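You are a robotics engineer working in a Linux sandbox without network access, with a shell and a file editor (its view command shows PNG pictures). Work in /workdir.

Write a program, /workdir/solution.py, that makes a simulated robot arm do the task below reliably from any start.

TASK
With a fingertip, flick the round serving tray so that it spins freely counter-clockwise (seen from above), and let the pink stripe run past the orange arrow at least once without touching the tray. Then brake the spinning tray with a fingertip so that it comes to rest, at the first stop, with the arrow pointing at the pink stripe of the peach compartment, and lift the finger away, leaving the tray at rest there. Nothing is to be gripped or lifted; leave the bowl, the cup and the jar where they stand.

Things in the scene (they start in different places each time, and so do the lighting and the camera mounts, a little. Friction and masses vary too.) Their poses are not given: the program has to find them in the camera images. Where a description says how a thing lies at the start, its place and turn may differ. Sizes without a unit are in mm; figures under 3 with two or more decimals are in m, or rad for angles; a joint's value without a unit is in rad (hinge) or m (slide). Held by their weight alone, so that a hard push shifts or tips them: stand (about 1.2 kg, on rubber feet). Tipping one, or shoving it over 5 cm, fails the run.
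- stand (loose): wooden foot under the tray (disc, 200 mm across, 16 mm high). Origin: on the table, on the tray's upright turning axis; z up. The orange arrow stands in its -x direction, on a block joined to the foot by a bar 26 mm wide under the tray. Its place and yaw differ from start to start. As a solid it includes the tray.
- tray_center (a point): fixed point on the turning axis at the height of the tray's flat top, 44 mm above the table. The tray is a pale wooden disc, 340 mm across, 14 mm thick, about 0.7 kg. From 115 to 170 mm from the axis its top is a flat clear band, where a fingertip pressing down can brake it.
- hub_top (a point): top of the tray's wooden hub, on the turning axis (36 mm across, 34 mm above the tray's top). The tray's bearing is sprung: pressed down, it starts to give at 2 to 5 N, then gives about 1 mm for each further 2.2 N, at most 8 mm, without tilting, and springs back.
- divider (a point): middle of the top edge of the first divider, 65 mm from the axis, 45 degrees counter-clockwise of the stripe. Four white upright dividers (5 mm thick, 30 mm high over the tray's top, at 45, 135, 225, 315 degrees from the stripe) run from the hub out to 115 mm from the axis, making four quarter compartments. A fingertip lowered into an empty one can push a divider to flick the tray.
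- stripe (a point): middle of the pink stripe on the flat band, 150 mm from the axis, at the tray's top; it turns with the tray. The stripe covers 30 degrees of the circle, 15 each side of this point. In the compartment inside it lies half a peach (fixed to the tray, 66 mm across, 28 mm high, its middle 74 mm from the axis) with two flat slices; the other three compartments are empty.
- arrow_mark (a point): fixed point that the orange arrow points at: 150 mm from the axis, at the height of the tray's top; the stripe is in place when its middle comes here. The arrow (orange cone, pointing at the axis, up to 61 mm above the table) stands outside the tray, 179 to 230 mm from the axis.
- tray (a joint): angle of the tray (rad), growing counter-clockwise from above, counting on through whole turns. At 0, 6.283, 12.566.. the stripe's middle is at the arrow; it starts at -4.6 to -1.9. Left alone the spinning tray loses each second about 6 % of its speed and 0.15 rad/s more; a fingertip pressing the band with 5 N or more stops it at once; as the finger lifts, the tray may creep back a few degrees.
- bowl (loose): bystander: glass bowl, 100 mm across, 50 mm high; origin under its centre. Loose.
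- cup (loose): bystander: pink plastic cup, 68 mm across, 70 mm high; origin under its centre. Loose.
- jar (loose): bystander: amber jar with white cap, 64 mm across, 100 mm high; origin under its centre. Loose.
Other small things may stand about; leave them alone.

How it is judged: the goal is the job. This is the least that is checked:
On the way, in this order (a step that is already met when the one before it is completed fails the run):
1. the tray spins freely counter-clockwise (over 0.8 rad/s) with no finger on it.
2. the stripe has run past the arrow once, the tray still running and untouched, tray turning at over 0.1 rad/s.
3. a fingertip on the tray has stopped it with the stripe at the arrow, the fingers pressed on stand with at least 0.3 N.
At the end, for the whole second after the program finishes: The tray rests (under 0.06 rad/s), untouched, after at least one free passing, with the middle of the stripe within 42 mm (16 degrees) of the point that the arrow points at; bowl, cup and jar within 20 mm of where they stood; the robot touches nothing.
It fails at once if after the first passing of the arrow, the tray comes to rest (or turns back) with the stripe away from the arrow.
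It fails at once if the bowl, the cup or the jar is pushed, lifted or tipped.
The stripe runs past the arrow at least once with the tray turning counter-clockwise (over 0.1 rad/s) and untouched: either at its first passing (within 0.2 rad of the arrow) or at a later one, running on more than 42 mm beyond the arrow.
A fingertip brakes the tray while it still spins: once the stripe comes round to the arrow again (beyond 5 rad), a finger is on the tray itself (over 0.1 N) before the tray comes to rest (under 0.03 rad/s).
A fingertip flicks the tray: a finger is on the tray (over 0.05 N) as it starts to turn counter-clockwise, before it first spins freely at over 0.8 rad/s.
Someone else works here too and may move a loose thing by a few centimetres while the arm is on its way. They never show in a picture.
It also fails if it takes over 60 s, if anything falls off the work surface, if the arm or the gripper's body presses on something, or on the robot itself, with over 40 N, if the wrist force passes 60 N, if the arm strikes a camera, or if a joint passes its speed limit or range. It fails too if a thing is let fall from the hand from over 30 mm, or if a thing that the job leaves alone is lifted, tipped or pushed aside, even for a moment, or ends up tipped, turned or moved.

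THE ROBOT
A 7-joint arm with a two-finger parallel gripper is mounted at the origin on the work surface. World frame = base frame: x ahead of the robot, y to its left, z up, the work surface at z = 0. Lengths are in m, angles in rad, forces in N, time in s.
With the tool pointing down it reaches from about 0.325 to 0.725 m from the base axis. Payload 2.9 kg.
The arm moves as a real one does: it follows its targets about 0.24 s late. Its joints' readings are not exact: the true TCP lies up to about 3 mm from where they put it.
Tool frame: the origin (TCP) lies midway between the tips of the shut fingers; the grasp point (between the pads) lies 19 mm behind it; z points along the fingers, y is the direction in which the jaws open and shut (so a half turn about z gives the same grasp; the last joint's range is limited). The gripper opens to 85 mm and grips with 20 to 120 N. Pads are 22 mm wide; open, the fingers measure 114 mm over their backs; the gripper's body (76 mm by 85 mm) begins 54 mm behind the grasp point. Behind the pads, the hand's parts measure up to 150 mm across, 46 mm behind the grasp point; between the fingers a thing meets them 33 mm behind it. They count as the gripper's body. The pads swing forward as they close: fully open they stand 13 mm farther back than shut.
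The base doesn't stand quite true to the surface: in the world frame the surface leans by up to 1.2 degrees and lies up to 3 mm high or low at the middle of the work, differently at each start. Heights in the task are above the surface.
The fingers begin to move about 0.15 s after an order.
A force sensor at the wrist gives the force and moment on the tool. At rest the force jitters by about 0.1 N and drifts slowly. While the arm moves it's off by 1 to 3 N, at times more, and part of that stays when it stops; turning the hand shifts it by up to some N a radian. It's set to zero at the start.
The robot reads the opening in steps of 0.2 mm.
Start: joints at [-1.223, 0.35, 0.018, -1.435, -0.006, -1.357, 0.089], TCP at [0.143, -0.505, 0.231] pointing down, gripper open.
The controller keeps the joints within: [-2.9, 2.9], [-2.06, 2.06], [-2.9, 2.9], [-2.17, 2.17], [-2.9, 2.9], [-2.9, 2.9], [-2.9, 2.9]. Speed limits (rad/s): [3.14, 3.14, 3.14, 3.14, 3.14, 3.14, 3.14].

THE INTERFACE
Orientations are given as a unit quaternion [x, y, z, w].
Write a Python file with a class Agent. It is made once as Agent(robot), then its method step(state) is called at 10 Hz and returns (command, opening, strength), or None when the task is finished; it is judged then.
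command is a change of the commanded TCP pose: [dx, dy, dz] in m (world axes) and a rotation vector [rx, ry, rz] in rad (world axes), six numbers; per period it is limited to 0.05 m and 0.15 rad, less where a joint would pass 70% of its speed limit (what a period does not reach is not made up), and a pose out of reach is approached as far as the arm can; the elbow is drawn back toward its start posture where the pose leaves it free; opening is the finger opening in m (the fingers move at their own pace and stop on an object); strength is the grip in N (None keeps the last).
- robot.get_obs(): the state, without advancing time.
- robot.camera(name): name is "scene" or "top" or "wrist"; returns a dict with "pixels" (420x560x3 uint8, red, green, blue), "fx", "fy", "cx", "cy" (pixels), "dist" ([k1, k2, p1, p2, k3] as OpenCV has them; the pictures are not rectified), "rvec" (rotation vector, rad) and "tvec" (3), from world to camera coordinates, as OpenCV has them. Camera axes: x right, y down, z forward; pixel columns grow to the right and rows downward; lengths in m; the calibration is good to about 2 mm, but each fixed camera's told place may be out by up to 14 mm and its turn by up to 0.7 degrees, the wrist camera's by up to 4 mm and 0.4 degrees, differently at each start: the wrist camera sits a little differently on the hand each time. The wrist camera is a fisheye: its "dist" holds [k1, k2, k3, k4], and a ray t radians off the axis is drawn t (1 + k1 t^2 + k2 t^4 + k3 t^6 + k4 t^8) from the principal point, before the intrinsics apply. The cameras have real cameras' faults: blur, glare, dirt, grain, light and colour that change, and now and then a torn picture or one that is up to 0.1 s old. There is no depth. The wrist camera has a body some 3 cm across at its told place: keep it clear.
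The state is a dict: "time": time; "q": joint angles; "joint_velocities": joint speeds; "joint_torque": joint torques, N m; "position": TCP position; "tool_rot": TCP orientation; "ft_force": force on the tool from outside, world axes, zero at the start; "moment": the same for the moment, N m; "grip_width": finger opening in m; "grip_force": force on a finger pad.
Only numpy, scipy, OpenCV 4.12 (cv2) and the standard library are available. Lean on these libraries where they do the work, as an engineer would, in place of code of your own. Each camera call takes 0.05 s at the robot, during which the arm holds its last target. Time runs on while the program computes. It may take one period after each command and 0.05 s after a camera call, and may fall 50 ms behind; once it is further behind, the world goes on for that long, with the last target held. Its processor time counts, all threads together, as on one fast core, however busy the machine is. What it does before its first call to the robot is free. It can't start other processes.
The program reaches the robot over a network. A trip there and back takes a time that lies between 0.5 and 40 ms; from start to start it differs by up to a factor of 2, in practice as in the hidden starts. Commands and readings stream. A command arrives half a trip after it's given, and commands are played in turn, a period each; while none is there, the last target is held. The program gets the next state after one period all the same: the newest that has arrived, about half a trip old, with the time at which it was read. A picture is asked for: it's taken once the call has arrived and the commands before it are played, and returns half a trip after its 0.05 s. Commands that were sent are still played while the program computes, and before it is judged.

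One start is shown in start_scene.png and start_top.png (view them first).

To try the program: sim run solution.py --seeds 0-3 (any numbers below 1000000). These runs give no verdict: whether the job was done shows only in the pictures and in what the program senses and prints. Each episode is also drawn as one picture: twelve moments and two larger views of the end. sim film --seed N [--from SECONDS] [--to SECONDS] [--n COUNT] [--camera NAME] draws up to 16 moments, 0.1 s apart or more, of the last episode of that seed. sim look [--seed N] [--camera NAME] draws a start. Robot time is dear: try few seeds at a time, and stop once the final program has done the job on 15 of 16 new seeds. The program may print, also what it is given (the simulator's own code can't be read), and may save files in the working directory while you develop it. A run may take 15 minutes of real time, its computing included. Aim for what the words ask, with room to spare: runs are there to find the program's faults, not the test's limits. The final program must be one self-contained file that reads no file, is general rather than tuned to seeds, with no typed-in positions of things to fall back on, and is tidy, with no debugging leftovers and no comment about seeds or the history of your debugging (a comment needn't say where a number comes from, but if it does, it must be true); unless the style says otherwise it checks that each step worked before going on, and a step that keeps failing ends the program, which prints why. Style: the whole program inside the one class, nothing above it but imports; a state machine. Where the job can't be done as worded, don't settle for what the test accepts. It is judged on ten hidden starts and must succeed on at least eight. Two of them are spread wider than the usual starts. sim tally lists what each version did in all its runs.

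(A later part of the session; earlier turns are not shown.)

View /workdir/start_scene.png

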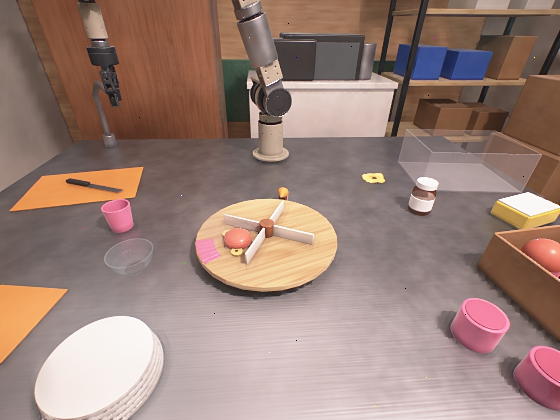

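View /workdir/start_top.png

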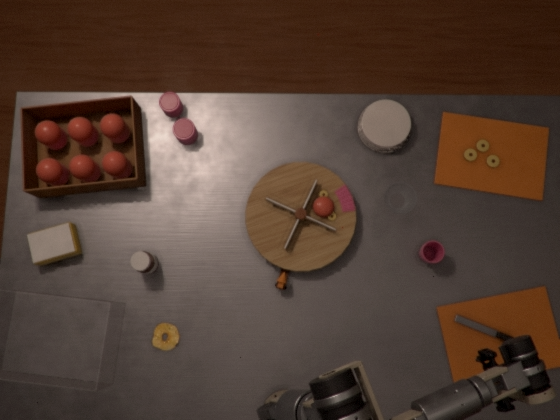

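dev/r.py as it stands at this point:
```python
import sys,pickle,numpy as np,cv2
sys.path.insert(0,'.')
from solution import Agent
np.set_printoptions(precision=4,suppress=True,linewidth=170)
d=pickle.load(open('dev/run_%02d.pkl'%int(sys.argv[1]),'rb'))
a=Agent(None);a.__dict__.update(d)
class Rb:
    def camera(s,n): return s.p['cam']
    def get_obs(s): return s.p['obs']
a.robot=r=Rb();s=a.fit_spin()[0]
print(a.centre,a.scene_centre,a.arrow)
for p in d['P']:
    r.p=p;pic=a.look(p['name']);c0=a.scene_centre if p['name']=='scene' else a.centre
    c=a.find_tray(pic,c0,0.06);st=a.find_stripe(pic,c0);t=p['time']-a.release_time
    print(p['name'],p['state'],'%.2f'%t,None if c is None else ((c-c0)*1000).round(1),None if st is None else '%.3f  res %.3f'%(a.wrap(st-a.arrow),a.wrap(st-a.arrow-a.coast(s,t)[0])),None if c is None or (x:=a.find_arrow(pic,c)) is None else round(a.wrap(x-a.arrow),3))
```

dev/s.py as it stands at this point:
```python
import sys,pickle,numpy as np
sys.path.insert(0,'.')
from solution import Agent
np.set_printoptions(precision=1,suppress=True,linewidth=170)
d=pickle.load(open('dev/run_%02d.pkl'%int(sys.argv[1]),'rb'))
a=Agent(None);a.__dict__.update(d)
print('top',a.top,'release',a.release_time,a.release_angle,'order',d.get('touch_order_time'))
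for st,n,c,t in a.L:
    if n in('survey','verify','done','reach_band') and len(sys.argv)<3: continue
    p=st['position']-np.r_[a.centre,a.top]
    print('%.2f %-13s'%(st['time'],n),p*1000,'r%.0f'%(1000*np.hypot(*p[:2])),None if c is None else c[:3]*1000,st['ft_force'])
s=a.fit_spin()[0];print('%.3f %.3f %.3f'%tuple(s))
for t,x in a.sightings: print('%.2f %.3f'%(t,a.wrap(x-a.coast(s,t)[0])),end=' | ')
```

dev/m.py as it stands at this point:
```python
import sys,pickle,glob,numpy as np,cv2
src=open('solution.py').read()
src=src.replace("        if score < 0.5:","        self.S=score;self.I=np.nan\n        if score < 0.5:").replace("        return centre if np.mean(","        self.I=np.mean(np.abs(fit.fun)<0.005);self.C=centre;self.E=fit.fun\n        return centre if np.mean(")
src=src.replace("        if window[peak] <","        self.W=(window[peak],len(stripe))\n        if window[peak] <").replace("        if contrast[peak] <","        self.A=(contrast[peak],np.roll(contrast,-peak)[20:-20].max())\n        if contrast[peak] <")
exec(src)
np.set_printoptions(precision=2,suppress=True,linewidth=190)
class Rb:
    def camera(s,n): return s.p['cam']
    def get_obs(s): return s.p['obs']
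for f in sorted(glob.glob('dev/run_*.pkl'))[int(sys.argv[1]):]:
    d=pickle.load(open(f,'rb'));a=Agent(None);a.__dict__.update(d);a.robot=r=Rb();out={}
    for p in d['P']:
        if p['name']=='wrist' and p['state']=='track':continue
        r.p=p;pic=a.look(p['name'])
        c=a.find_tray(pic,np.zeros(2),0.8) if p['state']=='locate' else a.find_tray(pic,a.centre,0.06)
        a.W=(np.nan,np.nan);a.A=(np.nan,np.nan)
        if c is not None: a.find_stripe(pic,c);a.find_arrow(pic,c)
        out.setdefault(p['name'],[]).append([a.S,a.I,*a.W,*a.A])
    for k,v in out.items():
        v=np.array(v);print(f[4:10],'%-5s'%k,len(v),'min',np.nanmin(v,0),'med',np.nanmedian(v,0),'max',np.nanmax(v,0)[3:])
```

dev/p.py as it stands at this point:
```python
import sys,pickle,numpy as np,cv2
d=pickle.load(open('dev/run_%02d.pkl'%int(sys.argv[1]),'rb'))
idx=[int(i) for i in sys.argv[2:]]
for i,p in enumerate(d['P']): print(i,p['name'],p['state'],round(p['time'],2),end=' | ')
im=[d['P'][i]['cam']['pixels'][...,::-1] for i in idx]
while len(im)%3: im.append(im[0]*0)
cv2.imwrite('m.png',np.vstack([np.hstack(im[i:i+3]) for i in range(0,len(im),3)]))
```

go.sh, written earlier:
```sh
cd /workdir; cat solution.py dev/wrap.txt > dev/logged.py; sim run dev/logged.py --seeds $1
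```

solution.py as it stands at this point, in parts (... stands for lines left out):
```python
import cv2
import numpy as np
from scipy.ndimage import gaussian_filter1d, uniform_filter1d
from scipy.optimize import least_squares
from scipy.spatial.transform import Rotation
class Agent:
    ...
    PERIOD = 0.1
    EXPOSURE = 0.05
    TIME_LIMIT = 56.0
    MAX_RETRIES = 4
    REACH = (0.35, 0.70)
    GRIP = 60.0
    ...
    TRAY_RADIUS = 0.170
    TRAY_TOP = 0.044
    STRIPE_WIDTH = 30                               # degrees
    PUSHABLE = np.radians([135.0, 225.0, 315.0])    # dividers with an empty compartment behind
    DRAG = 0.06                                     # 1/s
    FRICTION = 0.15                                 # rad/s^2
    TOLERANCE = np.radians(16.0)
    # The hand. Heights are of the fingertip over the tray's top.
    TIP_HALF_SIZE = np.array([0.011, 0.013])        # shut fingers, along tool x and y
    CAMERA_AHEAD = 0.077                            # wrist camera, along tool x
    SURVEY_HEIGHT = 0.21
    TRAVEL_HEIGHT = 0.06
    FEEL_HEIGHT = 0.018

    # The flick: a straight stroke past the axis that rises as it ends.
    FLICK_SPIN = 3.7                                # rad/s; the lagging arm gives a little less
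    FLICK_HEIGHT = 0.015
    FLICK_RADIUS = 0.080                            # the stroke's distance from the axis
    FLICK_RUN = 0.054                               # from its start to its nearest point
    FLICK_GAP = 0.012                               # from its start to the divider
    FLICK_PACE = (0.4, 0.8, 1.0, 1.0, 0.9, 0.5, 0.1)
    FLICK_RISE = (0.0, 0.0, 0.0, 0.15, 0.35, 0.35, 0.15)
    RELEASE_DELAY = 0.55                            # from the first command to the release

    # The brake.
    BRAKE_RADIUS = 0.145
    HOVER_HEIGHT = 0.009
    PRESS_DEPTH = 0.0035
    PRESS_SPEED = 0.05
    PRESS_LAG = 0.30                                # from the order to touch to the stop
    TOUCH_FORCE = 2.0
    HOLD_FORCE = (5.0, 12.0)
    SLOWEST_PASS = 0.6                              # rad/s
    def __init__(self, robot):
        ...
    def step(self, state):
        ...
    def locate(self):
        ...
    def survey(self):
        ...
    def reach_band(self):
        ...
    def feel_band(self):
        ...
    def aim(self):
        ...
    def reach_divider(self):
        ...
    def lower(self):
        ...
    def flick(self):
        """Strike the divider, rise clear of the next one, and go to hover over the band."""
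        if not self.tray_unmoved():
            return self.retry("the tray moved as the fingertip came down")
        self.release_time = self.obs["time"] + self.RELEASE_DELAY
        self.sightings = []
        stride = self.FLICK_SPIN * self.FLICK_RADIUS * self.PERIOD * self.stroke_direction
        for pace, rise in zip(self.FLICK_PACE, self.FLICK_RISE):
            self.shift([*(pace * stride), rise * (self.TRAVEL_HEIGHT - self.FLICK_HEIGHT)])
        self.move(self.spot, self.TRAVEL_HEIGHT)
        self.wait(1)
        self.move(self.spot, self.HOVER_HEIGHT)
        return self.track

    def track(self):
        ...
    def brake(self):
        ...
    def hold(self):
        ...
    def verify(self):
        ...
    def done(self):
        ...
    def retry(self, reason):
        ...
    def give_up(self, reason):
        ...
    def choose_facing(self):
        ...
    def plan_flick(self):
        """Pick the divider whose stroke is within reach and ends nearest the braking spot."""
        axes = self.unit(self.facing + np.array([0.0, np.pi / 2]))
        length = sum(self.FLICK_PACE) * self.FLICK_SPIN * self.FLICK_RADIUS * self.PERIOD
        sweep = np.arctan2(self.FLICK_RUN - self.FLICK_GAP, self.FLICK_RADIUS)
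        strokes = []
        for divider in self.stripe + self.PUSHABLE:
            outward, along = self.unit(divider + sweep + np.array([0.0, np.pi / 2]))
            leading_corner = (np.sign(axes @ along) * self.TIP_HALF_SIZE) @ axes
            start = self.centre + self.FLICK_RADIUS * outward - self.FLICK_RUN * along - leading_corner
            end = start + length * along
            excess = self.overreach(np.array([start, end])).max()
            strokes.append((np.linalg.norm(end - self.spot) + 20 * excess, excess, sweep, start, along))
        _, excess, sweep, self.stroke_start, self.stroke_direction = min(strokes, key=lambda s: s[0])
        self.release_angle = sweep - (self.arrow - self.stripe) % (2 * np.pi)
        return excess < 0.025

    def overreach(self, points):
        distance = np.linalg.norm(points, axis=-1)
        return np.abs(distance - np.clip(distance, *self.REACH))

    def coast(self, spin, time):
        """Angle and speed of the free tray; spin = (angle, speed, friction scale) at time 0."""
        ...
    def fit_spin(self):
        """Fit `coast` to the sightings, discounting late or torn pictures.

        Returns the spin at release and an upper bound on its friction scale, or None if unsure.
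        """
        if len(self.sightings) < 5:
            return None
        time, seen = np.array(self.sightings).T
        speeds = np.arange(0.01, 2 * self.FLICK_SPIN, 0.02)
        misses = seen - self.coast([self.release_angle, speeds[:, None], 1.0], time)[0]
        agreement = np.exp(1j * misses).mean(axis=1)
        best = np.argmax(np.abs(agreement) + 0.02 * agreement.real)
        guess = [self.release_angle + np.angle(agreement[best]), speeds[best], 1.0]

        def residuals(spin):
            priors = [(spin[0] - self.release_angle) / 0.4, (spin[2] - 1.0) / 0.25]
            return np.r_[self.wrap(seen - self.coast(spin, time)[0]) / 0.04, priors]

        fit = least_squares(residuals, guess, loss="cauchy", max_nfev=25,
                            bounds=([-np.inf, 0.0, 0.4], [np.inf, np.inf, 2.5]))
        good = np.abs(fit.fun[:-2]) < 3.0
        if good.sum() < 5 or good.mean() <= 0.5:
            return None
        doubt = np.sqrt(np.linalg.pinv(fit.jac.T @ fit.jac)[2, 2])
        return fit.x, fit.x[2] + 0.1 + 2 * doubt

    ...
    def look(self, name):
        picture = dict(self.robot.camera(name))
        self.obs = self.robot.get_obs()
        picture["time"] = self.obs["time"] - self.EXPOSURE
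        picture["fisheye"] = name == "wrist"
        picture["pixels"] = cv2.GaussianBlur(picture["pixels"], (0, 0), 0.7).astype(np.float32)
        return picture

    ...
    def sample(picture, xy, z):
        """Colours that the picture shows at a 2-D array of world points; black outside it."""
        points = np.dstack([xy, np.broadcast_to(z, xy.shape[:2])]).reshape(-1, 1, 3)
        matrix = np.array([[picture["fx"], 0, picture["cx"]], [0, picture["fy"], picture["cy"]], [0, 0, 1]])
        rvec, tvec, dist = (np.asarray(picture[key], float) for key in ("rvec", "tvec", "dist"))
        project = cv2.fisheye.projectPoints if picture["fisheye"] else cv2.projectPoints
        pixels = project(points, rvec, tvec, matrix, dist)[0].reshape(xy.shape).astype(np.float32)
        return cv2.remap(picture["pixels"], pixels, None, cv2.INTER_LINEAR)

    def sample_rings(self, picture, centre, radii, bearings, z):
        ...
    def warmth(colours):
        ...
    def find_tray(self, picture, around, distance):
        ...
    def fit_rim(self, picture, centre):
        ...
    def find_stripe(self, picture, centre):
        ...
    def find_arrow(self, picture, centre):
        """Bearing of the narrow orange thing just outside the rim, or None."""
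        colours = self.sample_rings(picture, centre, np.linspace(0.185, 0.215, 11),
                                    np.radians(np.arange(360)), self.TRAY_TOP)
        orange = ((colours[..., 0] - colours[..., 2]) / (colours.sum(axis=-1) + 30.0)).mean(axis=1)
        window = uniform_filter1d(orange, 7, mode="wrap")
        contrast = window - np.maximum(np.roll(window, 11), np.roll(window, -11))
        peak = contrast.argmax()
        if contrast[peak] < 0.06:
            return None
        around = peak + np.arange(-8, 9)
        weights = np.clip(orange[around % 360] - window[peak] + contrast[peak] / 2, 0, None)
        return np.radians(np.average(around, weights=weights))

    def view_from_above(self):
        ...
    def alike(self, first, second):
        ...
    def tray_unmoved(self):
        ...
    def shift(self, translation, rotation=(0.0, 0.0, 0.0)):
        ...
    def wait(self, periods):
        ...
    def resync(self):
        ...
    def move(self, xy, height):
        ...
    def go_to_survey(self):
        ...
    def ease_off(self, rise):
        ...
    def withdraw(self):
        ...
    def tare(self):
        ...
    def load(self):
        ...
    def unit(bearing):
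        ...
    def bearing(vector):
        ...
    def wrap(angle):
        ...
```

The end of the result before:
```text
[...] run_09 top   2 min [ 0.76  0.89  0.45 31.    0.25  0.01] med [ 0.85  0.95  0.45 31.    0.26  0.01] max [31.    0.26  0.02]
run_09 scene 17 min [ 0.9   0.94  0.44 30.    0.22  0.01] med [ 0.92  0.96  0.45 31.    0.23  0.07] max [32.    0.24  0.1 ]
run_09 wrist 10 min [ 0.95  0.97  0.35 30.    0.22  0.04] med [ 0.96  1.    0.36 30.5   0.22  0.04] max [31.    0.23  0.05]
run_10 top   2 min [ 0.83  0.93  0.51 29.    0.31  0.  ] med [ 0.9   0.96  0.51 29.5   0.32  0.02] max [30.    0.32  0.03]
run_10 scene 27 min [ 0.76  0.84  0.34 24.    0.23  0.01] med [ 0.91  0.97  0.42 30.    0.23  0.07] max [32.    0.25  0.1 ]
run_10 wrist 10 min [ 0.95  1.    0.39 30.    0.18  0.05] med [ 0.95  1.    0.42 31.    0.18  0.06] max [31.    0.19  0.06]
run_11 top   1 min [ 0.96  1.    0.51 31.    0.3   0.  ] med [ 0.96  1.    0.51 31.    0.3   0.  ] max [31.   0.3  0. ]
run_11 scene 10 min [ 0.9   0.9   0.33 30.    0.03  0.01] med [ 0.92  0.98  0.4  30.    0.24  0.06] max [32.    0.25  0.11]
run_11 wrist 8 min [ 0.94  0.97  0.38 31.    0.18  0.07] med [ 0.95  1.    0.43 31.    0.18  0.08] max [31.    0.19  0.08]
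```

```bash
cd /workdir; cat > dev/t.py <<'E'
import sys,pickle,glob,numpy as np,cv2
sys.path.insert(0,'.')
from solution import Agent
from scipy.ndimage import uniform_filter1d
np.set_printoptions(precision=1,suppress=True,linewidth=190)
class Rb:
    def camera(s,n): return s.p['cam']
    def get_obs(s): return s.p['obs']
for f in sorted(glob.glob('dev/run_*.pkl'))[int(sys.argv[1]):]:
    d=pickle.load(open(f,'rb'));a=Agent(None);a.__dict__.update(d);a.robot=r=Rb()
    if 'offsets' not in d: print(f,'no');continue
    T=np.array([l[0]['time'] for l in a.L]);Z=np.array([l[0]['position'][2]-a.top for l in a.L])*1000;F=np.array([l[0]['ft_force'] for l in a.L])
    m=(T>a.touch_order_time-0.1)&(T<a.touch_order_time+0.6)
    tc=np.interp(-1.2,-Z[m],T[m])-a.touch_order_time
    s,w=a.fit_spin();om=a.coast(s,a.touch_order_time+0.3-a.release_time)[1]
    r.p=[p for p in a.P if p['state']=='verify'][-1];pic=a.look('wrist');c=a.find_tray(pic,a.centre,.06)
    jv=np.array([np.abs(l[0]['joint_velocities']) for l in a.L]);k=np.unravel_index(jv.argmax(),jv.shape)
    fl=(T>a.release_time-.6)&(T<a.release_time);hv=(T>a.release_time+.8)&(T<a.touch_order_time)
    rr=np.array([np.linalg.norm(l[0]['position'][:2]-a.centre) for l in a.L])*1000
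    trip=np.median(np.diff([p['time'] for p in a.P if p['state']=='track'])[::2])
    print(f[4:10],'contact %.3f stop %.3f w %.2f scale %.2f/%.2f trip %.3f top %.1f'%(tc,0.3+a.offsets[-1]/om,om,s[2],w,trip,a.top*1000),'slip',(c-a.centre)*1000,'zflick %.1f zhover %.1f rmin %.0f'%(Z[fl].min(),Z[hv].min(),rr[hv&(Z<35)].min()),'jv %.2f j%d t%.1f %s'%(jv.max(),k[1]+1,T[k[0]],a.L[k[0]][1]))
    r.p=[p for p in a.P if p['state']=='survey' and p['name']=='wrist'][-1];pic=a.look('wrist')
    col=a.sample_rings(pic,a.centre,np.linspace(.185,.215,11),np.radians(np.arange(360)),.044)
    o=[]
    for x in ((col[...,0]-col[...,2])/(col.sum(-1)+30),(col[...,0]-col[...,2])/255,(col[...,0]-col[...,2])/(col.sum(-1)+300)):
        w=uniform_filter1d(x.mean(1),7,mode='wrap');k=w-np.maximum(np.roll(w,11),np.roll(w,-11));p=k.argmax();o.append('%.2f/%.2f'%(k[p],np.roll(k,-p)[20:-20].max()))
    print('     ',o)
E
python3 dev/t.py 6; python3 dev/r.py 11 | grep -v None; python3 dev/r.py 7| grep track; python3 dev/s.py 11 | grep -E 'brake|hold'
```

```text
run_06 contact 0.300 stop 0.332 w 2.03 scale 0.97/1.21 trip 0.092 top 37.5 slip [-2.2 -2.6] zflick 9.1 zhover 7.3 rmin 143 jv 0.70 j4 t15.9 track
      ['0.25/0.03', '0.40/0.03', '0.15/0.01']
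run_07 contact 0.288 stop 0.366 w 1.60 scale 0.96/1.24 trip 0.075 top 44.8 slip [-0.2 -0.2] zflick 11.5 zhover 7.0 rmin 143 jv 0.87 j4 t15.0 track
      ['0.09/0.06', '0.17/0.07', '0.06/0.03']
run_08 contact 0.304 stop 0.310 w 1.62 scale 1.19/1.41 trip 0.092 top 43.7 slip [ 1.1 -2.1] zflick 10.4 zhover 7.3 rmin 145 jv 0.90 j7 t15.9 track
      ['0.24/0.09', '0.41/0.13', '0.15/0.05']
run_09 contact 0.305 stop 0.303 w 1.97 scale 1.12/1.43 trip 0.092 top 42.0 slip [ 0.5 -0.4] zflick 11.0 zhover 6.8 rmin 146 jv 0.99 j4 t19.6 track
      ['0.22/0.04', '0.37/0.05', '0.13/0.02']
run_10 contact 0.274 stop 0.304 w 1.75 scale 0.97/1.12 trip 0.075 top 42.4 slip [-6.1 -0.4] zflick 8.3 zhover 7.7 rmin 144 jv 0.79 j4 t19.5 track
      ['0.18/0.06', '0.27/0.06', '0.11/0.03']
run_11 contact 0.243 stop 0.228 w 1.84 scale 1.09/1.71 trip 0.083 top 45.2 slip [-0.  -0.1] zflick 9.0 zhover 7.6 rmin 144 jv 0.77 j4 t15.2 track
      ['0.18/0.08', '0.34/0.10', '0.11/0.04']
[0.5781 0.0785] [0.5766 0.0834] 2.5061694108718755
top locate -15.26 [-0.2 -1.5] 3.053  res -1.628 0.001
scene survey -11.47 [-0.   0.1] 3.070  res 1.888 -0.025
wrist survey -11.39 [-0. -0.] 3.061  res 1.121 0.0
wrist survey -11.31 [-0. -0.] 3.061  res 0.366 -0.0
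scene reach_band -9.93 [-0.2  0.1] 3.070  res 1.167 -0.026
wrist aim -3.85 [ 0.  -0.1] 3.061  res 1.253 0.001
wrist aim -3.77 [ 0.  -0.1] 3.061  res 0.873 0.001
scene reach_divider -2.28 [ 0. -0.] 3.070  res 0.912 -0.025
scene track 1.38 [-0.5 -0.1] 1.281  res -0.006 -0.029
wrist track 1.47 [-3.6 -1.1] 1.499  res 0.001 -0.007
scene track 1.65 [-0.4 -0.1] 1.962  res 0.009 -0.028
wrist track 1.73 [-2.3 -1. ] 2.136  res -0.019 0.0
scene track 1.92 [-0.5 -0. ] 2.616  res 0.022 -0.027
scene track 2.18 [-0.3 -0.1] -3.056  res 0.013 -0.028
scene track 2.44 [ 0.1 -0.1] -2.497  res -0.008 -0.027
scene track 2.71 [-0.2 -0.1] -1.921  res -0.008 -0.027
wrist verify 7.78 [ 0.  -0.1] -0.133  res 0.791 0.0
wrist verify 7.86 [-0.  -0.1] -0.133  res 0.723 0.0
wrist verify 8.44 [ 0.1 -0.2] -0.133  res 0.290 0.0
wrist verify 8.53 [-0.  -0.1] -0.133  res 0.234 0.001
scene track 1.98 [ 0.6 -0.2] -1.884  res 0.016 -0.0
wrist track 2.06 [-2.3 -1.2] -1.736  res -0.032 0.016
scene track 2.24 [ 0.8 -0.1] -1.221  res 0.011 0.002
wrist track 2.32 [-2.2 -1.7] -1.081  res -0.040 0.014
scene track 2.49 [ 0.6 -0.1] -0.584  res 0.019 0.001
wrist track 2.57 [-2.  -1.9] -0.401  res -0.004 0.014
scene track 2.76 [ 0.6 -0. ] 0.044  res -0.004 0.002
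wrist track 2.83 [-2.2 -2.1] 0.254  res 0.026 0.013
scene track 3.02 [ 0.6 -0.2] 0.638  res -0.022 -0.0
wrist track 3.09 [-2.4 -2. ] 0.839  res 0.004 0.014
scene track 3.28 [ 0.5 -0. ] 1.240  res -0.013 0.003
wrist track 3.35 [-2.2 -2. ] None 0.014
scene track 3.53 [ 0.5 -0.1] 1.825  res 0.015 0.001
wrist track 3.61 [-1.9 -2.1] None 0.012
scene track 3.79 [ 0.6 -0.1] 2.383  res -0.002 0.001
wrist track 3.87 [-1.9 -2.2] None 0.013
scene track 4.06 [ 0.5 -0.3] 2.942  res 0.000 -0.001
wrist track 4.13 [-2.1 -1.9] None 0.014
scene track 4.32 [ 0.9 -0.2] -2.809  res 0.011 0.001
wrist track 4.39 [-1.5 -2.5] -2.713  res -0.041 0.011
scene track 4.57 [ 0.6 -0. ] -2.303  res 0.029 0.002
wrist track 4.65 [-1.8 -2. ] -2.207  res -0.034 0.015
scene track 4.83 [ 0.5 -0.1] -1.806  res 0.023 -0.0
wrist track 4.92 [-1.9 -1.8] -1.692  res -0.017 0.014
17.95 brake         [-143.4  -19.1    7.8] r145 [0. 0. 0.] [ 0.5 -0.8 -0.2]
18.22 brake         [-143.5  -18.7    7.8] r145 [0. 0. 0.] [ 0.5 -0.8 -0.3]
18.32 brake         [-143.6  -18.6    7.8] r145 [0. 0. 0.] [ 0.3 -0.8 -0.2]
18.42 brake         [-143.6  -18.5    7.8] r145 [ 0.   0.  -0.8] [ 0.4 -0.5 -0.1]
18.52 brake         [-143.7  -18.4    7.7] r145 [ 0.  0. -5.] [ 0.3 -0.6 -0.2]
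18.62 brake         [-143.8  -18.4    7.6] r145 [ 0.  0. -5.] [ 0.3 -0.6 -0.3]
18.72 hold          [-143.1  -18.3    6.7] r144 [ 0.   0.  -0.5] [ 0.4 -0.5 -0.2]
18.82 hold          [-142.9  -18.2    3.8] r144 [0. 0. 0.] [ 0.5 -0.4 -0.6]
18.92 hold          [-143.2  -18.7    0.7] r144 [0. 0. 0.] [ 0.1 -2.2  1.4]
19.02 hold          [-143.3  -19.1   -1.2] r145 [0. 0. 0.] [-0.7 -0.9  3.8]
19.12 hold          [-143.5  -18.3   -2.2] r145 [0. 0. 0.] [-1.3 -1.1  4.9]
19.22 hold          [-143.5  -18.2   -2.7] r145 [0. 0. 0.] [-1.4 -1.   5.3]
19.32 hold          [-143.5  -18.3   -2.9] r145 [0. 0. 0.] [-1.5 -0.8  5.7]
19.42 hold          [-143.5  -18.4   -3. ] r145 [0. 0. 0.] [-1.6 -0.9  5.9]
```

```bash
cd /workdir; cat > dev/j.py <<'E'
import sys,pickle,numpy as np
np.set_printoptions(precision=2,suppress=True,linewidth=190)
for n in sys.argv[1:]:
    d=pickle.load(open('dev/run_%02d.pkl'%int(n),'rb'));L=d['L']
    T=np.array([l[0]['time'] for l in L]);Q=np.array([l[0]['q'] for l in L]);V=np.array([l[0]['joint_velocities'] for l in L])
    D=np.diff(Q,axis=0)/np.diff(T)[:,None];print(n,'maxdq',np.abs(D).max(0),T[np.abs(D).argmax(0)],'maxv',np.abs(V).max(0),'rel',d['release_time'],'qrange',Q.min(0),Q.max(0))
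    for i in np.where((T>d['release_time']-.6)&(T<d['release_time']+.7))[0]: print('  %.2f'%T[i],V[i],D[i],L[i][0]['ft_force'],L[i][0]['moment'])
E
python3 dev/j.py 10 11 8
```

```text
10 maxdq [0.56 0.61 0.31 0.76 0.12 0.69 0.19] [ 2.23 16.57  1.82 19.54 19.44  8.64 20.34] maxv [0.56 0.61 0.31 0.79 0.14 0.71 0.2 ] rel 19.5917 qrange [-1.23 -0.02 -0.1  -2.   -0.07 -1.42  0.07] [ 0.36  0.77  0.43 -1.19  0.05 -0.78  0.45]
  19.14 [-0.   -0.01  0.   -0.02  0.    0.02  0.01] [ 0.   -0.    0.   -0.1  -0.    0.06  0.02] [1.51 0.11 0.37] [ 0.01 -0.03 -0.02]
  19.24 [ 0.   -0.02  0.01 -0.22  0.01  0.11  0.03] [ 0.01 -0.14 -0.02 -0.35  0.    0.16  0.05] [2.6  1.03 0.29] [ 0.02 -0.08 -0.01]
  19.34 [ 0.03 -0.25 -0.07 -0.46  0.01  0.22  0.07] [ 0.14 -0.32 -0.12 -0.56  0.05  0.32  0.15] [ 3.1 -0.1  0.3] [ 0.01 -0.06 -0.01]
  19.44 [ 0.21 -0.4  -0.07 -0.66  0.09  0.34  0.1 ] [ 0.27 -0.43 -0.09 -0.76  0.12  0.27  0.12] [ 9.75  0.73 -0.13] [ 0.09 -1.41 -0.11]
  19.54 [ 0.31 -0.49 -0.11 -0.79  0.11  0.28  0.16] [ 0.31 -0.53 -0.12 -0.76  0.09  0.21  0.16] [ 4.71  1.32 -1.65] [ 0.14 -0.35 -0.04]
  19.64 [ 0.32 -0.56 -0.11 -0.71  0.09  0.15  0.17] [ 0.33 -0.55 -0.1  -0.62  0.08  0.06  0.16] [0.97 0.94 0.4 ] [ 0.01  0.   -0.02]
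  19.74 [ 0.34 -0.52 -0.09 -0.51  0.07 -0.05  0.15] [ 0.23 -0.45 -0.06 -0.4   0.06 -0.02  0.13] [0.91 0.48 0.35] [ 0.   -0.   -0.02]
  19.84 [ 0.15 -0.37 -0.08 -0.3   0.03  0.    0.1 ] [ 0.12 -0.3  -0.06 -0.25  0.04 -0.03  0.06] [0.13 0.72 0.97] [ 0.01  0.05 -0.02]
  19.94 [ 0.09 -0.26 -0.06 -0.23  0.06 -0.02  0.02] [ 0.06 -0.25 -0.07 -0.26  0.05  0.01 -0.01] [1.29 0.99 0.24] [ 0.04  0.   -0.02]
  20.04 [ 0.03 -0.26 -0.08 -0.3   0.05  0.06 -0.05] [ 0.02 -0.28 -0.09 -0.37  0.04  0.09 -0.08] [1.66 1.48 0.97] [ 0.03 -0.02 -0.01]
  20.14 [ 0.   -0.31 -0.1  -0.43  0.05  0.13 -0.12] [-0.   -0.34 -0.12 -0.49  0.05  0.15 -0.15] [1.47 1.27 0.33] [ 0.04 -0.04 -0.02]
  20.24 [-0.   -0.37 -0.13 -0.53  0.05  0.17 -0.17] [-0.01 -0.38 -0.14 -0.55  0.05  0.17 -0.19] [ 2.28  0.16 -0.45] [ 0.02 -0.02 -0.02]
11 maxdq [0.58 0.58 0.3  0.76 0.12 0.66 0.27] [ 2.07 15.32  1.87 15.22  2.67  4.72 12.26] maxv [0.58 0.58 0.3  0.77 0.12 0.66 0.28] rel 15.275 qrange [-1.23 -0.   -0.08 -1.96 -0.1  -1.4   0.05] [ 0.34  0.7   0.45 -1.31  0.04 -0.81  0.29]
  14.82 [ 0.   -0.   -0.   -0.01  0.    0.02 -0.  ] [ 0.   -0.   -0.02 -0.08  0.02  0.05 -0.02] [ 0.59 -0.21 -0.34] [ 0.04 -0.02  0.02]
  14.93 [ 0.   -0.01 -0.03 -0.18  0.03  0.09 -0.03] [ 0.01 -0.13 -0.05 -0.31  0.05  0.15  0.06] [ 0.66  0.   -0.17] [ 0.05 -0.06  0.02]
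  15.03 [ 0.01 -0.25 -0.07 -0.43  0.06  0.18 -0.07] [ 0.01 -0.31 -0.1  -0.56  0.08  0.25 -0.09] [ 2.24  1.54 -0.1 ] [ 0.23 -0.16  0.03]
  15.12 [ 0.01 -0.38 -0.12 -0.67  0.09  0.29 -0.12] [ 0.01 -0.44 -0.14 -0.73  0.1   0.29 -0.14] [ 3.03  0.46 -0.69] [ 0.27 -0.18  0.01]
  15.22 [ 0.01 -0.49 -0.15 -0.77  0.1   0.27 -0.16] [ 0.   -0.54 -0.16 -0.76  0.1   0.21 -0.23] [ 0.72  0.45 -0.61] [ 0.14 -0.09  0.01]
  15.32 [ 0.01 -0.58 -0.16 -0.72  0.1   0.13 -0.2 ] [ 0.   -0.58 -0.14 -0.63  0.09  0.02 -0.16] [-0.38 -0.22 -1.54] [ 0.04 -0.04  0.03]
  15.43 [ 0.01 -0.56 -0.13 -0.55  0.09  0.02 -0.14] [ 0.01 -0.48 -0.11 -0.41  0.06 -0.01 -0.12] [-1.34 -0.73  1.46] [-0.04  0.16  0.01]
  15.53 [ 0.01 -0.4  -0.09 -0.3   0.05 -0.06 -0.1 ] [ 0.   -0.32 -0.07 -0.24  0.04 -0.06 -0.09] [ 0.36 -0.59 -0.3 ] [0.01 0.   0.02]
  15.62 [-0.   -0.25 -0.06 -0.2   0.04 -0.04 -0.1 ] [-0.   -0.23 -0.06 -0.19  0.03 -0.02 -0.12] [-0.06 -1.33  0.54] [0.02 0.   0.02]
  15.72 [-0.02 -0.21 -0.06 -0.2   0.03 -0.   -0.14] [-0.05 -0.21 -0.08 -0.23  0.03  0.   -0.16] [ 0.03 -0.17  0.49] [ 0.06 -0.02  0.02]
  15.82 [-0.08 -0.21 -0.1  -0.26  0.03  0.   -0.19] [-0.1  -0.22 -0.1  -0.28  0.04  0.07 -0.21] [ 1.86 -0.03 -0.28] [ 0.06 -0.02  0.02]
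  15.93 [-0.12 -0.22 -0.11 -0.29  0.03  0.09 -0.23] [-0.12 -0.21 -0.11 -0.28  0.03  0.09 -0.23] [ 1.04 -0.67 -0.15] [ 0.04 -0.02  0.02]
8 maxdq [0.56 0.33 0.3  0.68 0.15 0.65 0.55] [ 2.04  1.34  2.14 25.68  2.94  5.12 15.88] maxv [0.56 0.32 0.3  0.68 0.16 0.66 0.9 ] rel 15.833300000000001 qrange [-1.22 -0.02 -0.06 -1.87 -0.13 -1.42 -0.19] [ 0.46  0.56  0.48 -1.35  0.03 -0.83  0.09]
  15.38 [-0.    0.01 -0.01 -0.    0.    0.01 -0.01] [-0.01  0.   -0.01 -0.01  0.01  0.01 -0.04] [-0.52  0.18  0.08] [0.02 0.   0.01]
  15.48 [-0.04  0.   -0.   -0.02  0.02  0.01 -0.09] [-0.11  0.   -0.02 -0.03  0.02  0.02 -0.16] [-0.8   0.99 -0.04] [0.06 0.02 0.  ]
  15.58 [-0.19 -0.   -0.04 -0.05  0.02  0.02 -0.24] [-0.25 -0.   -0.03 -0.05  0.05  0.02 -0.22] [-1.44  0.85 -0.84] [0.09 0.02 0.02]
  15.68 [-0.31  0.01 -0.02 -0.05  0.06  0.02 -0.38] [-0.38 -0.   -0.06 -0.04  0.03 -0.04 -0.43] [-2.27  4.85  0.16] [ 0.63  0.3  -0.02]
  15.78 [-0.42 -0.03 -0.08 -0.06  0.02 -0.02 -0.5 ] [-0.45 -0.07 -0.07 -0.    0.01 -0.01 -0.51] [-4.34 -0.49  0.48] [ 0.15  0.46 -0.  ]
  15.88 [-0.46 -0.1  -0.07 -0.02  0.11 -0.15 -0.9 ] [-0.45 -0.11 -0.05  0.05  0.03 -0.23 -0.55] [-0.02  0.52 -0.43] [ 0.24 -0.05  0.02]
  15.98 [-0.44 -0.13 -0.04  0.12  0.02 -0.25 -0.43] [-0.4  -0.13 -0.05  0.13  0.01 -0.25 -0.36] [-2.27  0.57  0.08] [ 0.01 -0.    0.01]
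  16.08 [-0.24 -0.11 -0.18  0.13  0.01 -0.23 -0.28] [-0.18 -0.13 -0.07  0.1   0.01 -0.2  -0.2 ] [ 0.15 -1.04  0.16] [-0.05 -0.07  0.01]
  16.18 [-0.09 -0.14  0.    0.05  0.02 -0.13 -0.14] [-0.03 -0.15  0.08  0.    0.02 -0.09 -0.07] [-0.11 -0.92  0.42] [-0.06 -0.03  0.01]
  16.28 [ 0.1  -0.18  0.01 -0.04  0.16  0.1  -0.03] [ 0.14 -0.23 -0.02 -0.22  0.02  0.02  0.02] [-0.77  1.34 -0.08] [0.08 0.03 0.02]
  16.38 [ 0.17 -0.26 -0.04 -0.35  0.02  0.05  0.07] [ 0.19 -0.28 -0.05 -0.4   0.02  0.11  0.11] [-0.49  0.17 -0.09] [0.02 0.01 0.01]
  16.48 [ 0.2  -0.3  -0.06 -0.44  0.02  0.14  0.14] [ 0.22 -0.31 -0.05 -0.45  0.02  0.14  0.15] [ 0.21 -0.41  0.93] [ 0.01 -0.02  0.01]
```

```bash
cd /workdir; python3 - <<'E'
s=open('solution.py').read()
def rep(a,b):
    global s
    assert s.count(a)==1,a
    s=s.replace(a,b)
def between(a,b,new):
    global s
    i=s.index(a);j=s.index(b,i);s=s[:i]+new+s[j:]
between("    # The flick: a straight","    # The brake.",'''    # The flick: a straight stroke past the axis that meets the divider gently,
    # speeds up against it, and rises as it ends.
    FLICK_SPEED = 0.29
    FLICK_HEIGHT = 0.015
    FLICK_LEVER = 0.080                             # from the axis to the pushing edge's path
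    FLICK_SWEEP = np.radians(28.0)                  # the tray's turn until it outruns the finger
    FLICK_GAP = 0.011                               # from the finger to the divider's middle
    FLICK_PACE = (0.2, 0.3, 0.45, 0.75, 1.0, 1.0, 0.9, 0.5, 0.1)
    FLICK_RISE = (0.0, 0.0, 0.0, 0.0, 0.0, 0.15, 0.35, 0.35, 0.15)
    RELEASE_DELAY = 0.72                            # from the first command to the release

''')
rep("stride = self.FLICK_SPIN * self.FLICK_RADIUS * self.PERIOD * self.stroke_direction","stride = self.FLICK_SPEED * self.PERIOD * self.stroke_direction")
rep("2 * self.FLICK_SPIN, 0.02","2 * self.FLICK_SPEED / self.FLICK_LEVER, 0.02")
between("        axes = self.unit(self.facing +","    def overreach(",'''        square = np.array([0.0, np.pi / 2])
        signs = np.array([[1, 1], [1, -1], [-1, 1], [-1, -1]])
        corners = (signs * self.TIP_HALF_SIZE) @ self.unit(self.facing + square)
        length = sum(self.FLICK_PACE) * self.FLICK_SPEED * self.PERIOD
        strokes = []
        for divider in self.stripe + self.PUSHABLE:
            outward, along = self.unit(divider + self.FLICK_SWEEP + square)
            pushing_corner = corners[np.argmax(corners @ (along - 0.2 * outward))]
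            nearest = (self.FLICK_LEVER - pushing_corner @ outward) * outward
            normal = self.unit(divider + np.pi / 2)
            run_up = (((nearest + corners) @ normal).max() + self.FLICK_GAP) / (along @ normal)
            start = self.centre + nearest - run_up * along
            end = start + length * along
            excess = self.overreach(np.array([start, end])).max()
            strokes.append((np.linalg.norm(end - self.spot) + 20 * excess, excess, start, along))
        _, excess, self.stroke_start, self.stroke_direction = min(strokes, key=lambda stroke: stroke[0])
        self.release_angle = self.FLICK_SWEEP - (self.arrow - self.stripe) % (2 * np.pi)
        return excess < 0.025

''')
rep('''        orange = ((colours[..., 0] - colours[..., 2]) / (colours.sum(axis=-1) + 30.0)).mean(axis=1)''','''        orange = ((colours[..., 0] - colours[..., 2]) / (colours.sum(axis=-1) + 300.0)).mean(axis=1)''')
rep('''        peak = contrast.argmax()
        if contrast[peak] < 0.06:''','''        peak = contrast.argmax()
        if contrast[peak] < 0.03:''')
open('solution.py','w').write(s)
E
python3 dev/m.py 0 | grep -E 'top|wrist' | cut -c1-60,105-; python3 dev/p.py 7 0 2 >/dev/null; sed -i 's/release_time-.6/release_time-.8/' dev/t.py
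```

View /workdir/m.png

```text
run_00 top   1 min [ 0.89  1.    0.48 30.    0.15  0.  ] med30.    0.15  0.  ]
run_00 wrist 3 min [ 0.87  1.    0.45 31.    0.1   0.03] med31.    0.11  0.04]
run_01 top   1 min [ 0.94  1.    0.52 31.    0.15  0.  ] med31.    0.15  0.  ]
run_01 wrist 3 min [ 0.93  1.    0.44 30.    0.15  0.03] med30.    0.15  0.03]
run_02 top   2 min [ 0.85  0.85  0.54 30.    0.12  0.  ] med30.    0.12  0.  ]
run_02 wrist 4 min [ 0.95  0.98  0.37 30.    0.06  0.03] med32.    0.06  0.03]
run_03 top   1 min [ 0.95  1.    0.47 31.    0.14  0.  ] med31.    0.14  0.  ]
run_03 wrist 3 min [ 0.84  0.97  0.43 30.    0.09  0.01] med31.    0.11  0.01]
run_04 top   1 min [ 0.78  1.    0.51 30.    0.13  0.  ] med30.    0.13  0.  ]
run_04 wrist 3 min [ 0.94  0.97  0.45 30.    0.15  0.02] med31.    0.15  0.03]
run_05 top   4 min [ 0.87  0.95  0.45 30.    0.01  0.  ] med31.    0.12  0.  ]
run_05 wrist 4 min [ 0.73  0.94  0.33 30.    0.01  0.  ] med31.    0.02  0.  ]
run_06 top   1 min [ 0.78  1.    0.51 30.    0.13  0.  ] med30.    0.13  0.  ]
run_06 wrist 8 min [ 0.93  0.95  0.44 30.    0.14  0.01] med31.    0.15  0.03]
run_07 top   1 min [ 0.95  1.    0.5  31.    0.12  0.  ] med31.    0.12  0.  ]
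run_07 wrist 8 min [ 0.94  0.97  0.35 30.    0.05  0.03] med31.    0.06  0.03]
run_08 top   1 min [ 0.79  1.    0.5  31.    0.12  0.03] med31.    0.12  0.03]
run_08 wrist 8 min [ 0.8   0.97  0.41 30.    0.14  0.05] med31.    0.15  0.05]
run_09 top   2 min [ 0.76  0.89  0.45 31.    0.15  0.  ] med31.    0.16  0.01]
run_09 wrist 10 min [ 0.95  0.97  0.35 30.    0.12  0.02] me[31.    0.14  0.03]
run_10 top   2 min [ 0.83  0.93  0.51 29.    0.12  0.  ] med30.    0.12  0.01]
run_10 wrist 10 min [ 0.95  1.    0.39 30.    0.1   0.03] me[31.    0.11  0.03]
run_11 top   1 min [ 0.96  1.    0.51 31.    0.15  0.  ] med31.    0.15  0.  ]
run_11 wrist 8 min [ 0.94  0.97  0.38 31.    0.11  0.04] med31.    0.12  0.04]
```

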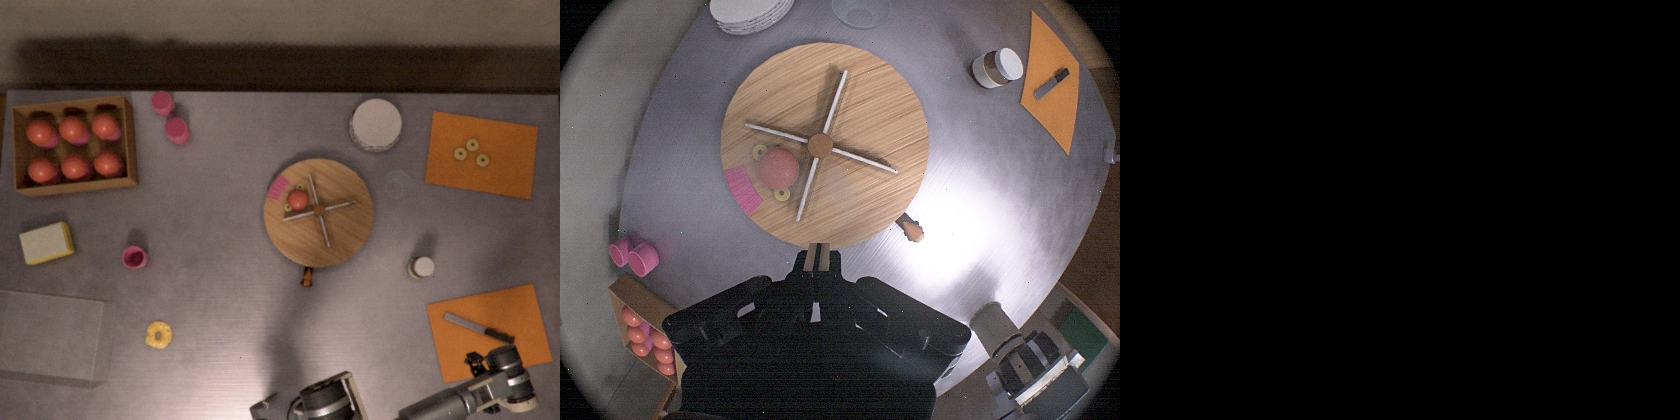

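```bash
cd /workdir; python3 - <<'E'
s=open('solution.py').read()
def rep(a,b):
    global s
    assert s.count(a)==1,a
    s=s.replace(a,b)
rep('''        peak = contrast.argmax()
        if contrast[peak] < 0.03:''','''        if picture["wrist"]:
            finger_pads = np.abs(self.wrap(np.radians(np.arange(360)) - self.facing - np.pi)) < np.radians(15)
            contrast[finger_pads] = 0.0
        peak = contrast.argmax()
        if contrast[peak] < 0.03:''')
s=s.replace('picture["fisheye"]','picture["wrist"]')
open('solution.py','w').write(s)
E
python3 dev/m.py 6 | grep -E 'wrist' | cut -c1-60,105-; bash dev/go.sh 8; bash dev/go.sh 11-15; python3 dev/t.py 12 | grep run_
```

```text
run_06 wrist 8 min [ 0.93  0.95  0.44 30.    0.14  0.  ] med31.    0.15  0.  ]
run_07 wrist 8 min [ 0.94  0.97  0.35 30.    0.05  0.  ] med31.    0.06  0.  ]
run_08 wrist 8 min [ 0.8   0.97  0.41 30.    0.14  0.05] med31.    0.15  0.05]
run_09 wrist 10 min [ 0.95  0.97  0.35 30.    0.12  0.  ] me[31.    0.14  0.  ]
run_10 wrist 10 min [ 0.95  1.    0.39 30.    0.1   0.  ] me[31.    0.11  0.  ]
run_11 wrist 8 min [ 0.94  0.97  0.38 31.    0.11  0.  ] med31.    0.12  0.  ]
seed 8: ran (29.89 s, 0.15 s of it while the program computed)
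  peaks (forces smoothed over 0.04 s; joint_speed as a share of its limit): {'wrist_N': 5.96, 'joint_speed': 0.32}; upsets: ['stand was moved 16 mm at 4.8 s']
  printed:
    survey: axis at [0.551 0.047], stripe 2.25 rad before the arrow
    starting over: the tray is no longer where it was surveyed
    survey: axis at [0.56  0.059], stripe 2.25 rad before the arrow
    flicked to 2.85 rad/s; braking at passing 2, at 1.85 rad/s
    done: the stripe rests -1.6 degrees from the arrow
    saved 12
seed 8 drawn, picture: /workdir/pics/film_14_8.png
1 run
seed 11: ran (30.07 s, 0.26 s of it while the program computed)
  peaks (forces smoothed over 0.04 s; joint_speed as a share of its limit): {'wrist_N': 8.5, 'joint_speed': 0.24}
  printed:
    survey: axis at [ 0.572 -0.004], stripe 4.21 rad before the arrow
    flicked to 3.44 rad/s; braking at passing 3, at 1.64 rad/s
    done: the stripe rests +4.0 degrees from the arrow
    saved 14
seed 12: ran (26.27 s, 0.11 s of it while the program computed)
  peaks (forces smoothed over 0.04 s; joint_speed as a share of its limit): {'wrist_N': 6.83, 'joint_speed': 0.31}
  printed:
    survey: axis at [ 0.551 -0.   ], stripe 3.66 rad before the arrow
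    flicked to 2.94 rad/s; braking at passing 2, at 1.87 rad/s
    done: the stripe rests -8.8 degrees from the arrow
    saved 13
seed 13: ran (32.83 s, 0.19 s of it while the program computed)
  peaks (forces smoothed over 0.04 s; joint_speed as a share of its limit): {'wrist_N': 7.44, 'joint_speed': 0.27}; upsets: ['stand was moved 32 mm at 3.8 s']
  printed:
    survey: axis at [0.616 0.077], stripe 4.38 rad before the arrow
    flicked to 3.79 rad/s; braking at passing 4, at 1.24 rad/s
    done: the stripe rests +0.2 degrees from the arrow
    saved 16
seed 14: ran (31.45 s, 0.05 s of it while the program computed)
  peaks (forces smoothed over 0.04 s; joint_speed as a share of its limit): {'wrist_N': 8.7, 'joint_speed': 0.3}
  printed:
    survey: axis at [ 0.628 -0.035], stripe 2.87 rad before the arrow
    flicked to 3.70 rad/s; braking at passing 4, at 1.56 rad/s
    done: the stripe rests +2.1 degrees from the arrow
    saved 15
seed 15: ran (26.05 s, 0.08 s of it while the program computed)
  peaks (forces smoothed over 0.04 s; joint_speed as a share of its limit): {'wrist_N': 6.32, 'joint_speed': 0.3}
  printed:
    survey: axis at [0.543 0.124], stripe 3.05 rad before the arrow
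    flicked to 3.05 rad/s; braking at passing 2, at 1.99 rad/s
    done: the stripe rests -0.0 degrees from the arrow
    saved 17
seed 11 drawn, picture: /workdir/pics/film_19_11.png
seed 12 drawn, picture: /workdir/pics/film_19_12.png
seed 13 drawn, picture: /workdir/pics/film_19_13.png
seed 14 drawn, picture: /workdir/pics/film_19_14.png
seed 15 drawn, picture: /workdir/pics/film_19_15.png
5 run
run_12 contact 0.233 stop 0.285 w 1.85 scale 1.01/1.57 trip 0.079 top 42.4 slip [-0.4 -0.1] zflick 8.5 zhover 7.5 rmin 144 jv 0.78 j4 t19.7 track
run_13 contact 0.260 stop 0.217 w 1.87 scale 0.92/1.46 trip 0.083 top 41.7 slip [ 0.5 -0.6] zflick 12.5 zhover 7.3 rmin 146 jv 0.92 j7 t15.8 track
run_14 contact 0.289 stop 0.343 w 1.64 scale 0.92/1.12 trip 0.083 top 38.6 slip [ 0.5 -0.1] zflick 9.7 zhover 7.5 rmin 144 jv 0.69 j4 t16.1 track
run_15 contact 0.303 stop 0.323 w 1.56 scale 0.85/1.00 trip 0.092 top 41.7 slip [ 0.8 -0.7] zflick 11.4 zhover 6.8 rmin 146 jv 0.93 j4 t15.7 track
run_16 contact 0.287 stop 0.303 w 1.24 scale 0.92/1.04 trip 0.083 top 43.1 slip [ 0.6 -0.7] zflick 10.4 zhover 8.4 rmin 143 jv 0.84 j4 t5.1 reach_band
run_17 contact 0.243 stop 0.300 w 1.99 scale 1.00/1.54 trip 0.075 top 40.5 slip [ 0.1 -0.2] zflick 10.8 zhover 7.5 rmin 144 jv 0.67 j4 t23.1 verify
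```

```bash
cd /workdir; python3 dev/r.py 13 | grep -E 'track|verify' ; for i in 13 12 17 14 15; do python3 dev/s.py $i | grep -E '^top|brake|hold|\|' | awk 'NR==1||NR>3' | head -11| cut -c1-200; done; sim film --seed 12 --from 18.9 --to 22.0 --n 16 --camera wrist
```

```text
scene track 1.43 [ 0.7 -0.6] 0.745  res -0.003 -0.011
wrist track 1.51 [-0.3 -2.8] 1.007  res 0.049 -0.003
scene track 1.70 [ 1.2 -0.7] 1.426  res -0.006 -0.012
wrist track 1.79 [ 0.3 -3.1] 1.670  res 0.035 0.001
scene track 1.98 [ 0.9 -0.6] 1.967  res -0.128 -0.013
wrist track 2.07 [ 1.4 -3.1] 2.316  res 0.004 0.005
scene track 2.26 [ 1.3 -0.6] 2.717  res -0.040 -0.012
wrist track 2.36 [ 0.3 -3. ] None -0.001
scene track 2.55 [ 0.9 -0.7] -2.894  res -0.008 -0.014
wrist track 2.64 [ 0.5 -3. ] None 0.001
scene track 2.84 [ 1.3 -0.8] -2.240  res 0.009 -0.013
wrist track 2.92 [ 0.5 -3. ] None 0.002
scene track 3.12 [ 1.2 -0.7] -1.655  res -0.004 -0.013
wrist track 3.20 [ 0.7 -3. ] None 0.001
wrist verify 8.40 [ 0.6 -0.6] -0.154  res 0.045 0.0
wrist verify 8.48 [ 0.6 -0.7] -0.154  res -0.031 0.001
wrist verify 9.07 [ 0.5 -0.6] -0.154  res -0.530 0.001
wrist verify 9.16 [ 0.5 -0.6] -0.154  res -0.601 0.001
top 0.04167252432676043 release 15.6783 -3.190813218833817 order 19.3433
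19.13 brake         [-143.4  -27.4    7.6] r146 [ 0.   0.  -2.1] [-0.  -0.3  0.4]
19.23 brake         [-143.4  -27.5    7.6] r146 [ 0.  0. -5.] [-0.  -0.2  0.5]
19.33 hold          [-143.4  -27.3    7.3] r146 [ 0.  0. -4.] [-0.   0.1  0.5]
19.43 hold          [-142.5  -27.3    6.1] r145 [0. 0. 0.] [ 0.  -0.3  0.6]
19.53 hold          [-142.4  -27.3    3.2] r145 [0. 0. 0.] [-0.3 -0.2  0.3]
19.63 hold          [-142.5  -27.7    0.3] r145 [0. 0. 0.] [ 0.3 -1.9  2.3]
19.73 hold          [-142.7  -27.3   -1.3] r145 [0. 0. 0.] [-0.2 -0.1  4.3]
19.83 hold          [-142.7  -27.6   -2.1] r145 [ 0.   0.  -0.5] [-0.1 -0.5  5.1]
19.93 hold          [-142.8  -27.5   -2.6] r145 [0. 0. 0.] [-0.3 -0.2  5.6]
20.03 hold          [-142.8  -27.5   -2.9] r145 [0. 0. 0.] [-0.4  0.2  6. ]
top 0.042432446917870834 release 19.7533 -1.7556459560357383 order 22.8767
22.47 brake         [-144.2   12.7    8.1] r145 [0. 0. 0.] [1.4 0.1 0.1]
22.57 brake         [-144.2   12.6    8. ] r145 [0. 0. 0.] [1.4 0.2 0.2]
22.67 brake         [-144.2   12.3    8. ] r145 [ 0.   0.  -2.6] [1.4 0.2 0.2]
22.77 brake         [-144.3   12.5    8. ] r145 [ 0.  0. -5.] [ 1.4 -0.   0.2]
22.87 hold          [-144.1   12.8    7.5] r145 [ 0.  0. -4.] [1.5 0.  0. ]
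22.97 hold          [-143.6   13.1    5.7] r144 [0. 0. 0.] [1.6 0.2 0.3]
23.07 hold          [-143.9   13.2    2.4] r145 [0. 0. 0.] [ 1.3  0.3 -0.2]
23.17 hold          [-144.1   12.    -0.3] r145 [0. 0. 0.] [ 0.5 -1.9  2.9]
23.27 hold          [-144.3   10.8   -1.9] r145 [0. 0. 0.] [-0.8  0.1  4.5]
23.37 hold          [-144.3   11.8   -2.7] r145 [ 0.   0.  -0.5] [-1.   0.1  4.8]
top 0.04046830024766343 release 15.995000000000001 -2.5748936443266306 order 19.224999999999998
19.02 brake         [-142.   -33.3    7.5] r146 [ 0.   0.  -2.6] [-0.9 -0.3  0.3]
19.12 brake         [-142.   -33.3    7.5] r146 [ 0.  0. -5.] [-1.  -0.3  0.3]
19.23 hold          [-141.8  -33.2    7. ] r146 [ 0.   0.  -3.5] [-1.1 -0.6  0.3]
19.32 hold          [-140.9  -32.9    5.5] r145 [0. 0. 0.] [-1.   0.   0.7]
19.43 hold          [-141.   -32.9    2.3] r145 [0. 0. 0.] [-0.9 -0.4  0.3]
19.52 hold          [-141.2  -34.1   -0.2] r145 [0. 0. 0.] [-0.3 -1.9  2.3]
19.62 hold          [-141.1  -35.    -1.6] r145 [0. 0. 0.] [-1.1 -0.8  4.3]
19.73 hold          [-141.3  -34.5   -2.4] r145 [ 0.   0.  -0.5] [-1.1 -0.4  4.8]
19.82 hold          [-141.5  -33.5   -2.8] r145 [0. 0. 0.] [-1.4 -0.5  5.4]
19.93 hold          [-141.7  -32.    -3.1] r145 [0. 0. 0.] [-1.1 -0.6  5.4]
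top 0.03855504883267457 release 16.0867 -3.7257880299714268 order 22.2917
21.99 brake         [-144.3    0.7    7.9] r144 [0. 0. 0.] [0.3 0.3 0.2]
22.09 brake         [-144.3    0.7    7.9] r144 [ 0.   0.  -2.9] [0.3 0.3 0.2]
22.19 brake         [-144.3    0.6    8. ] r144 [ 0.  0. -5.] [0.3 0.  0.2]
22.29 hold          [-144.5    0.8    7.6] r144 [ 0.   0.  -3.5] [ 0.3  0.4 -0.2]
22.39 hold          [-143.5    0.9    6. ] r144 [0. 0. 0.] [0.2 0.2 0.2]
22.49 hold          [-142.     1.     3.6] r142 [0. 0. 0.] [ 0.7  0.2 -0.2]
22.59 hold          [-141.1    1.     0.9] r141 [0. 0. 0.] [ 0.5 -0.7  0.9]
22.69 hold          [-141.7    0.8   -0.9] r142 [0. 0. 0.] [ 0.4 -0.3  2.9]
22.79 hold          [-141.8    1.1   -1.8] r142 [ 0.   0.  -0.5] [1.9 0.  3.9]
22.89 hold          [-141.9    0.9   -2.2] r142 [ 0.   0.  -0.5] [3.2 0.1 4. ]
top 0.0417186731760453 release 15.5867 -2.381411848717433 order 23.5667
23.17 brake         [-145.7    5.7    7.1] r146 [0. 0. 0.] [0.1 0.3 0.5]
23.27 brake         [-145.8    5.7    7.1] r146 [0. 0. 0.] [ 0.  -0.   0.7]
23.37 brake         [-145.9    5.7    7.1] r146 [ 0.   0.  -2.1] [ 0.  -0.   0.8]
23.47 brake         [-146.     5.7    7.1] r146 [ 0.  0. -5.] [-0.  -0.   0.7]
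23.57 hold          [-146.1    5.7    7. ] r146 [ 0.   0.  -3.5] [0.6 0.1 0.7]
23.67 hold          [-146.3    5.7    5.7] r146 [0. 0. 0.] [-0.2  0.2  0.7]
23.77 hold          [-144.7    5.7    3.4] r145 [0. 0. 0.] [ 0.3 -0.1  0.5]
23.87 hold          [-143.3    5.7    1.3] r143 [0. 0. 0.] [0.4 0.4 1.6]
23.97 hold          [-143.3    4.8   -0.4] r143 [0. 0. 0.] [-0.  -1.5  2.9]
24.07 hold          [-143.3    5.6   -1.6] r143 [ 0.   0.  -0.5] [0.7 0.1 3.6]
picture: /workdir/pics/part_3_12.png
```

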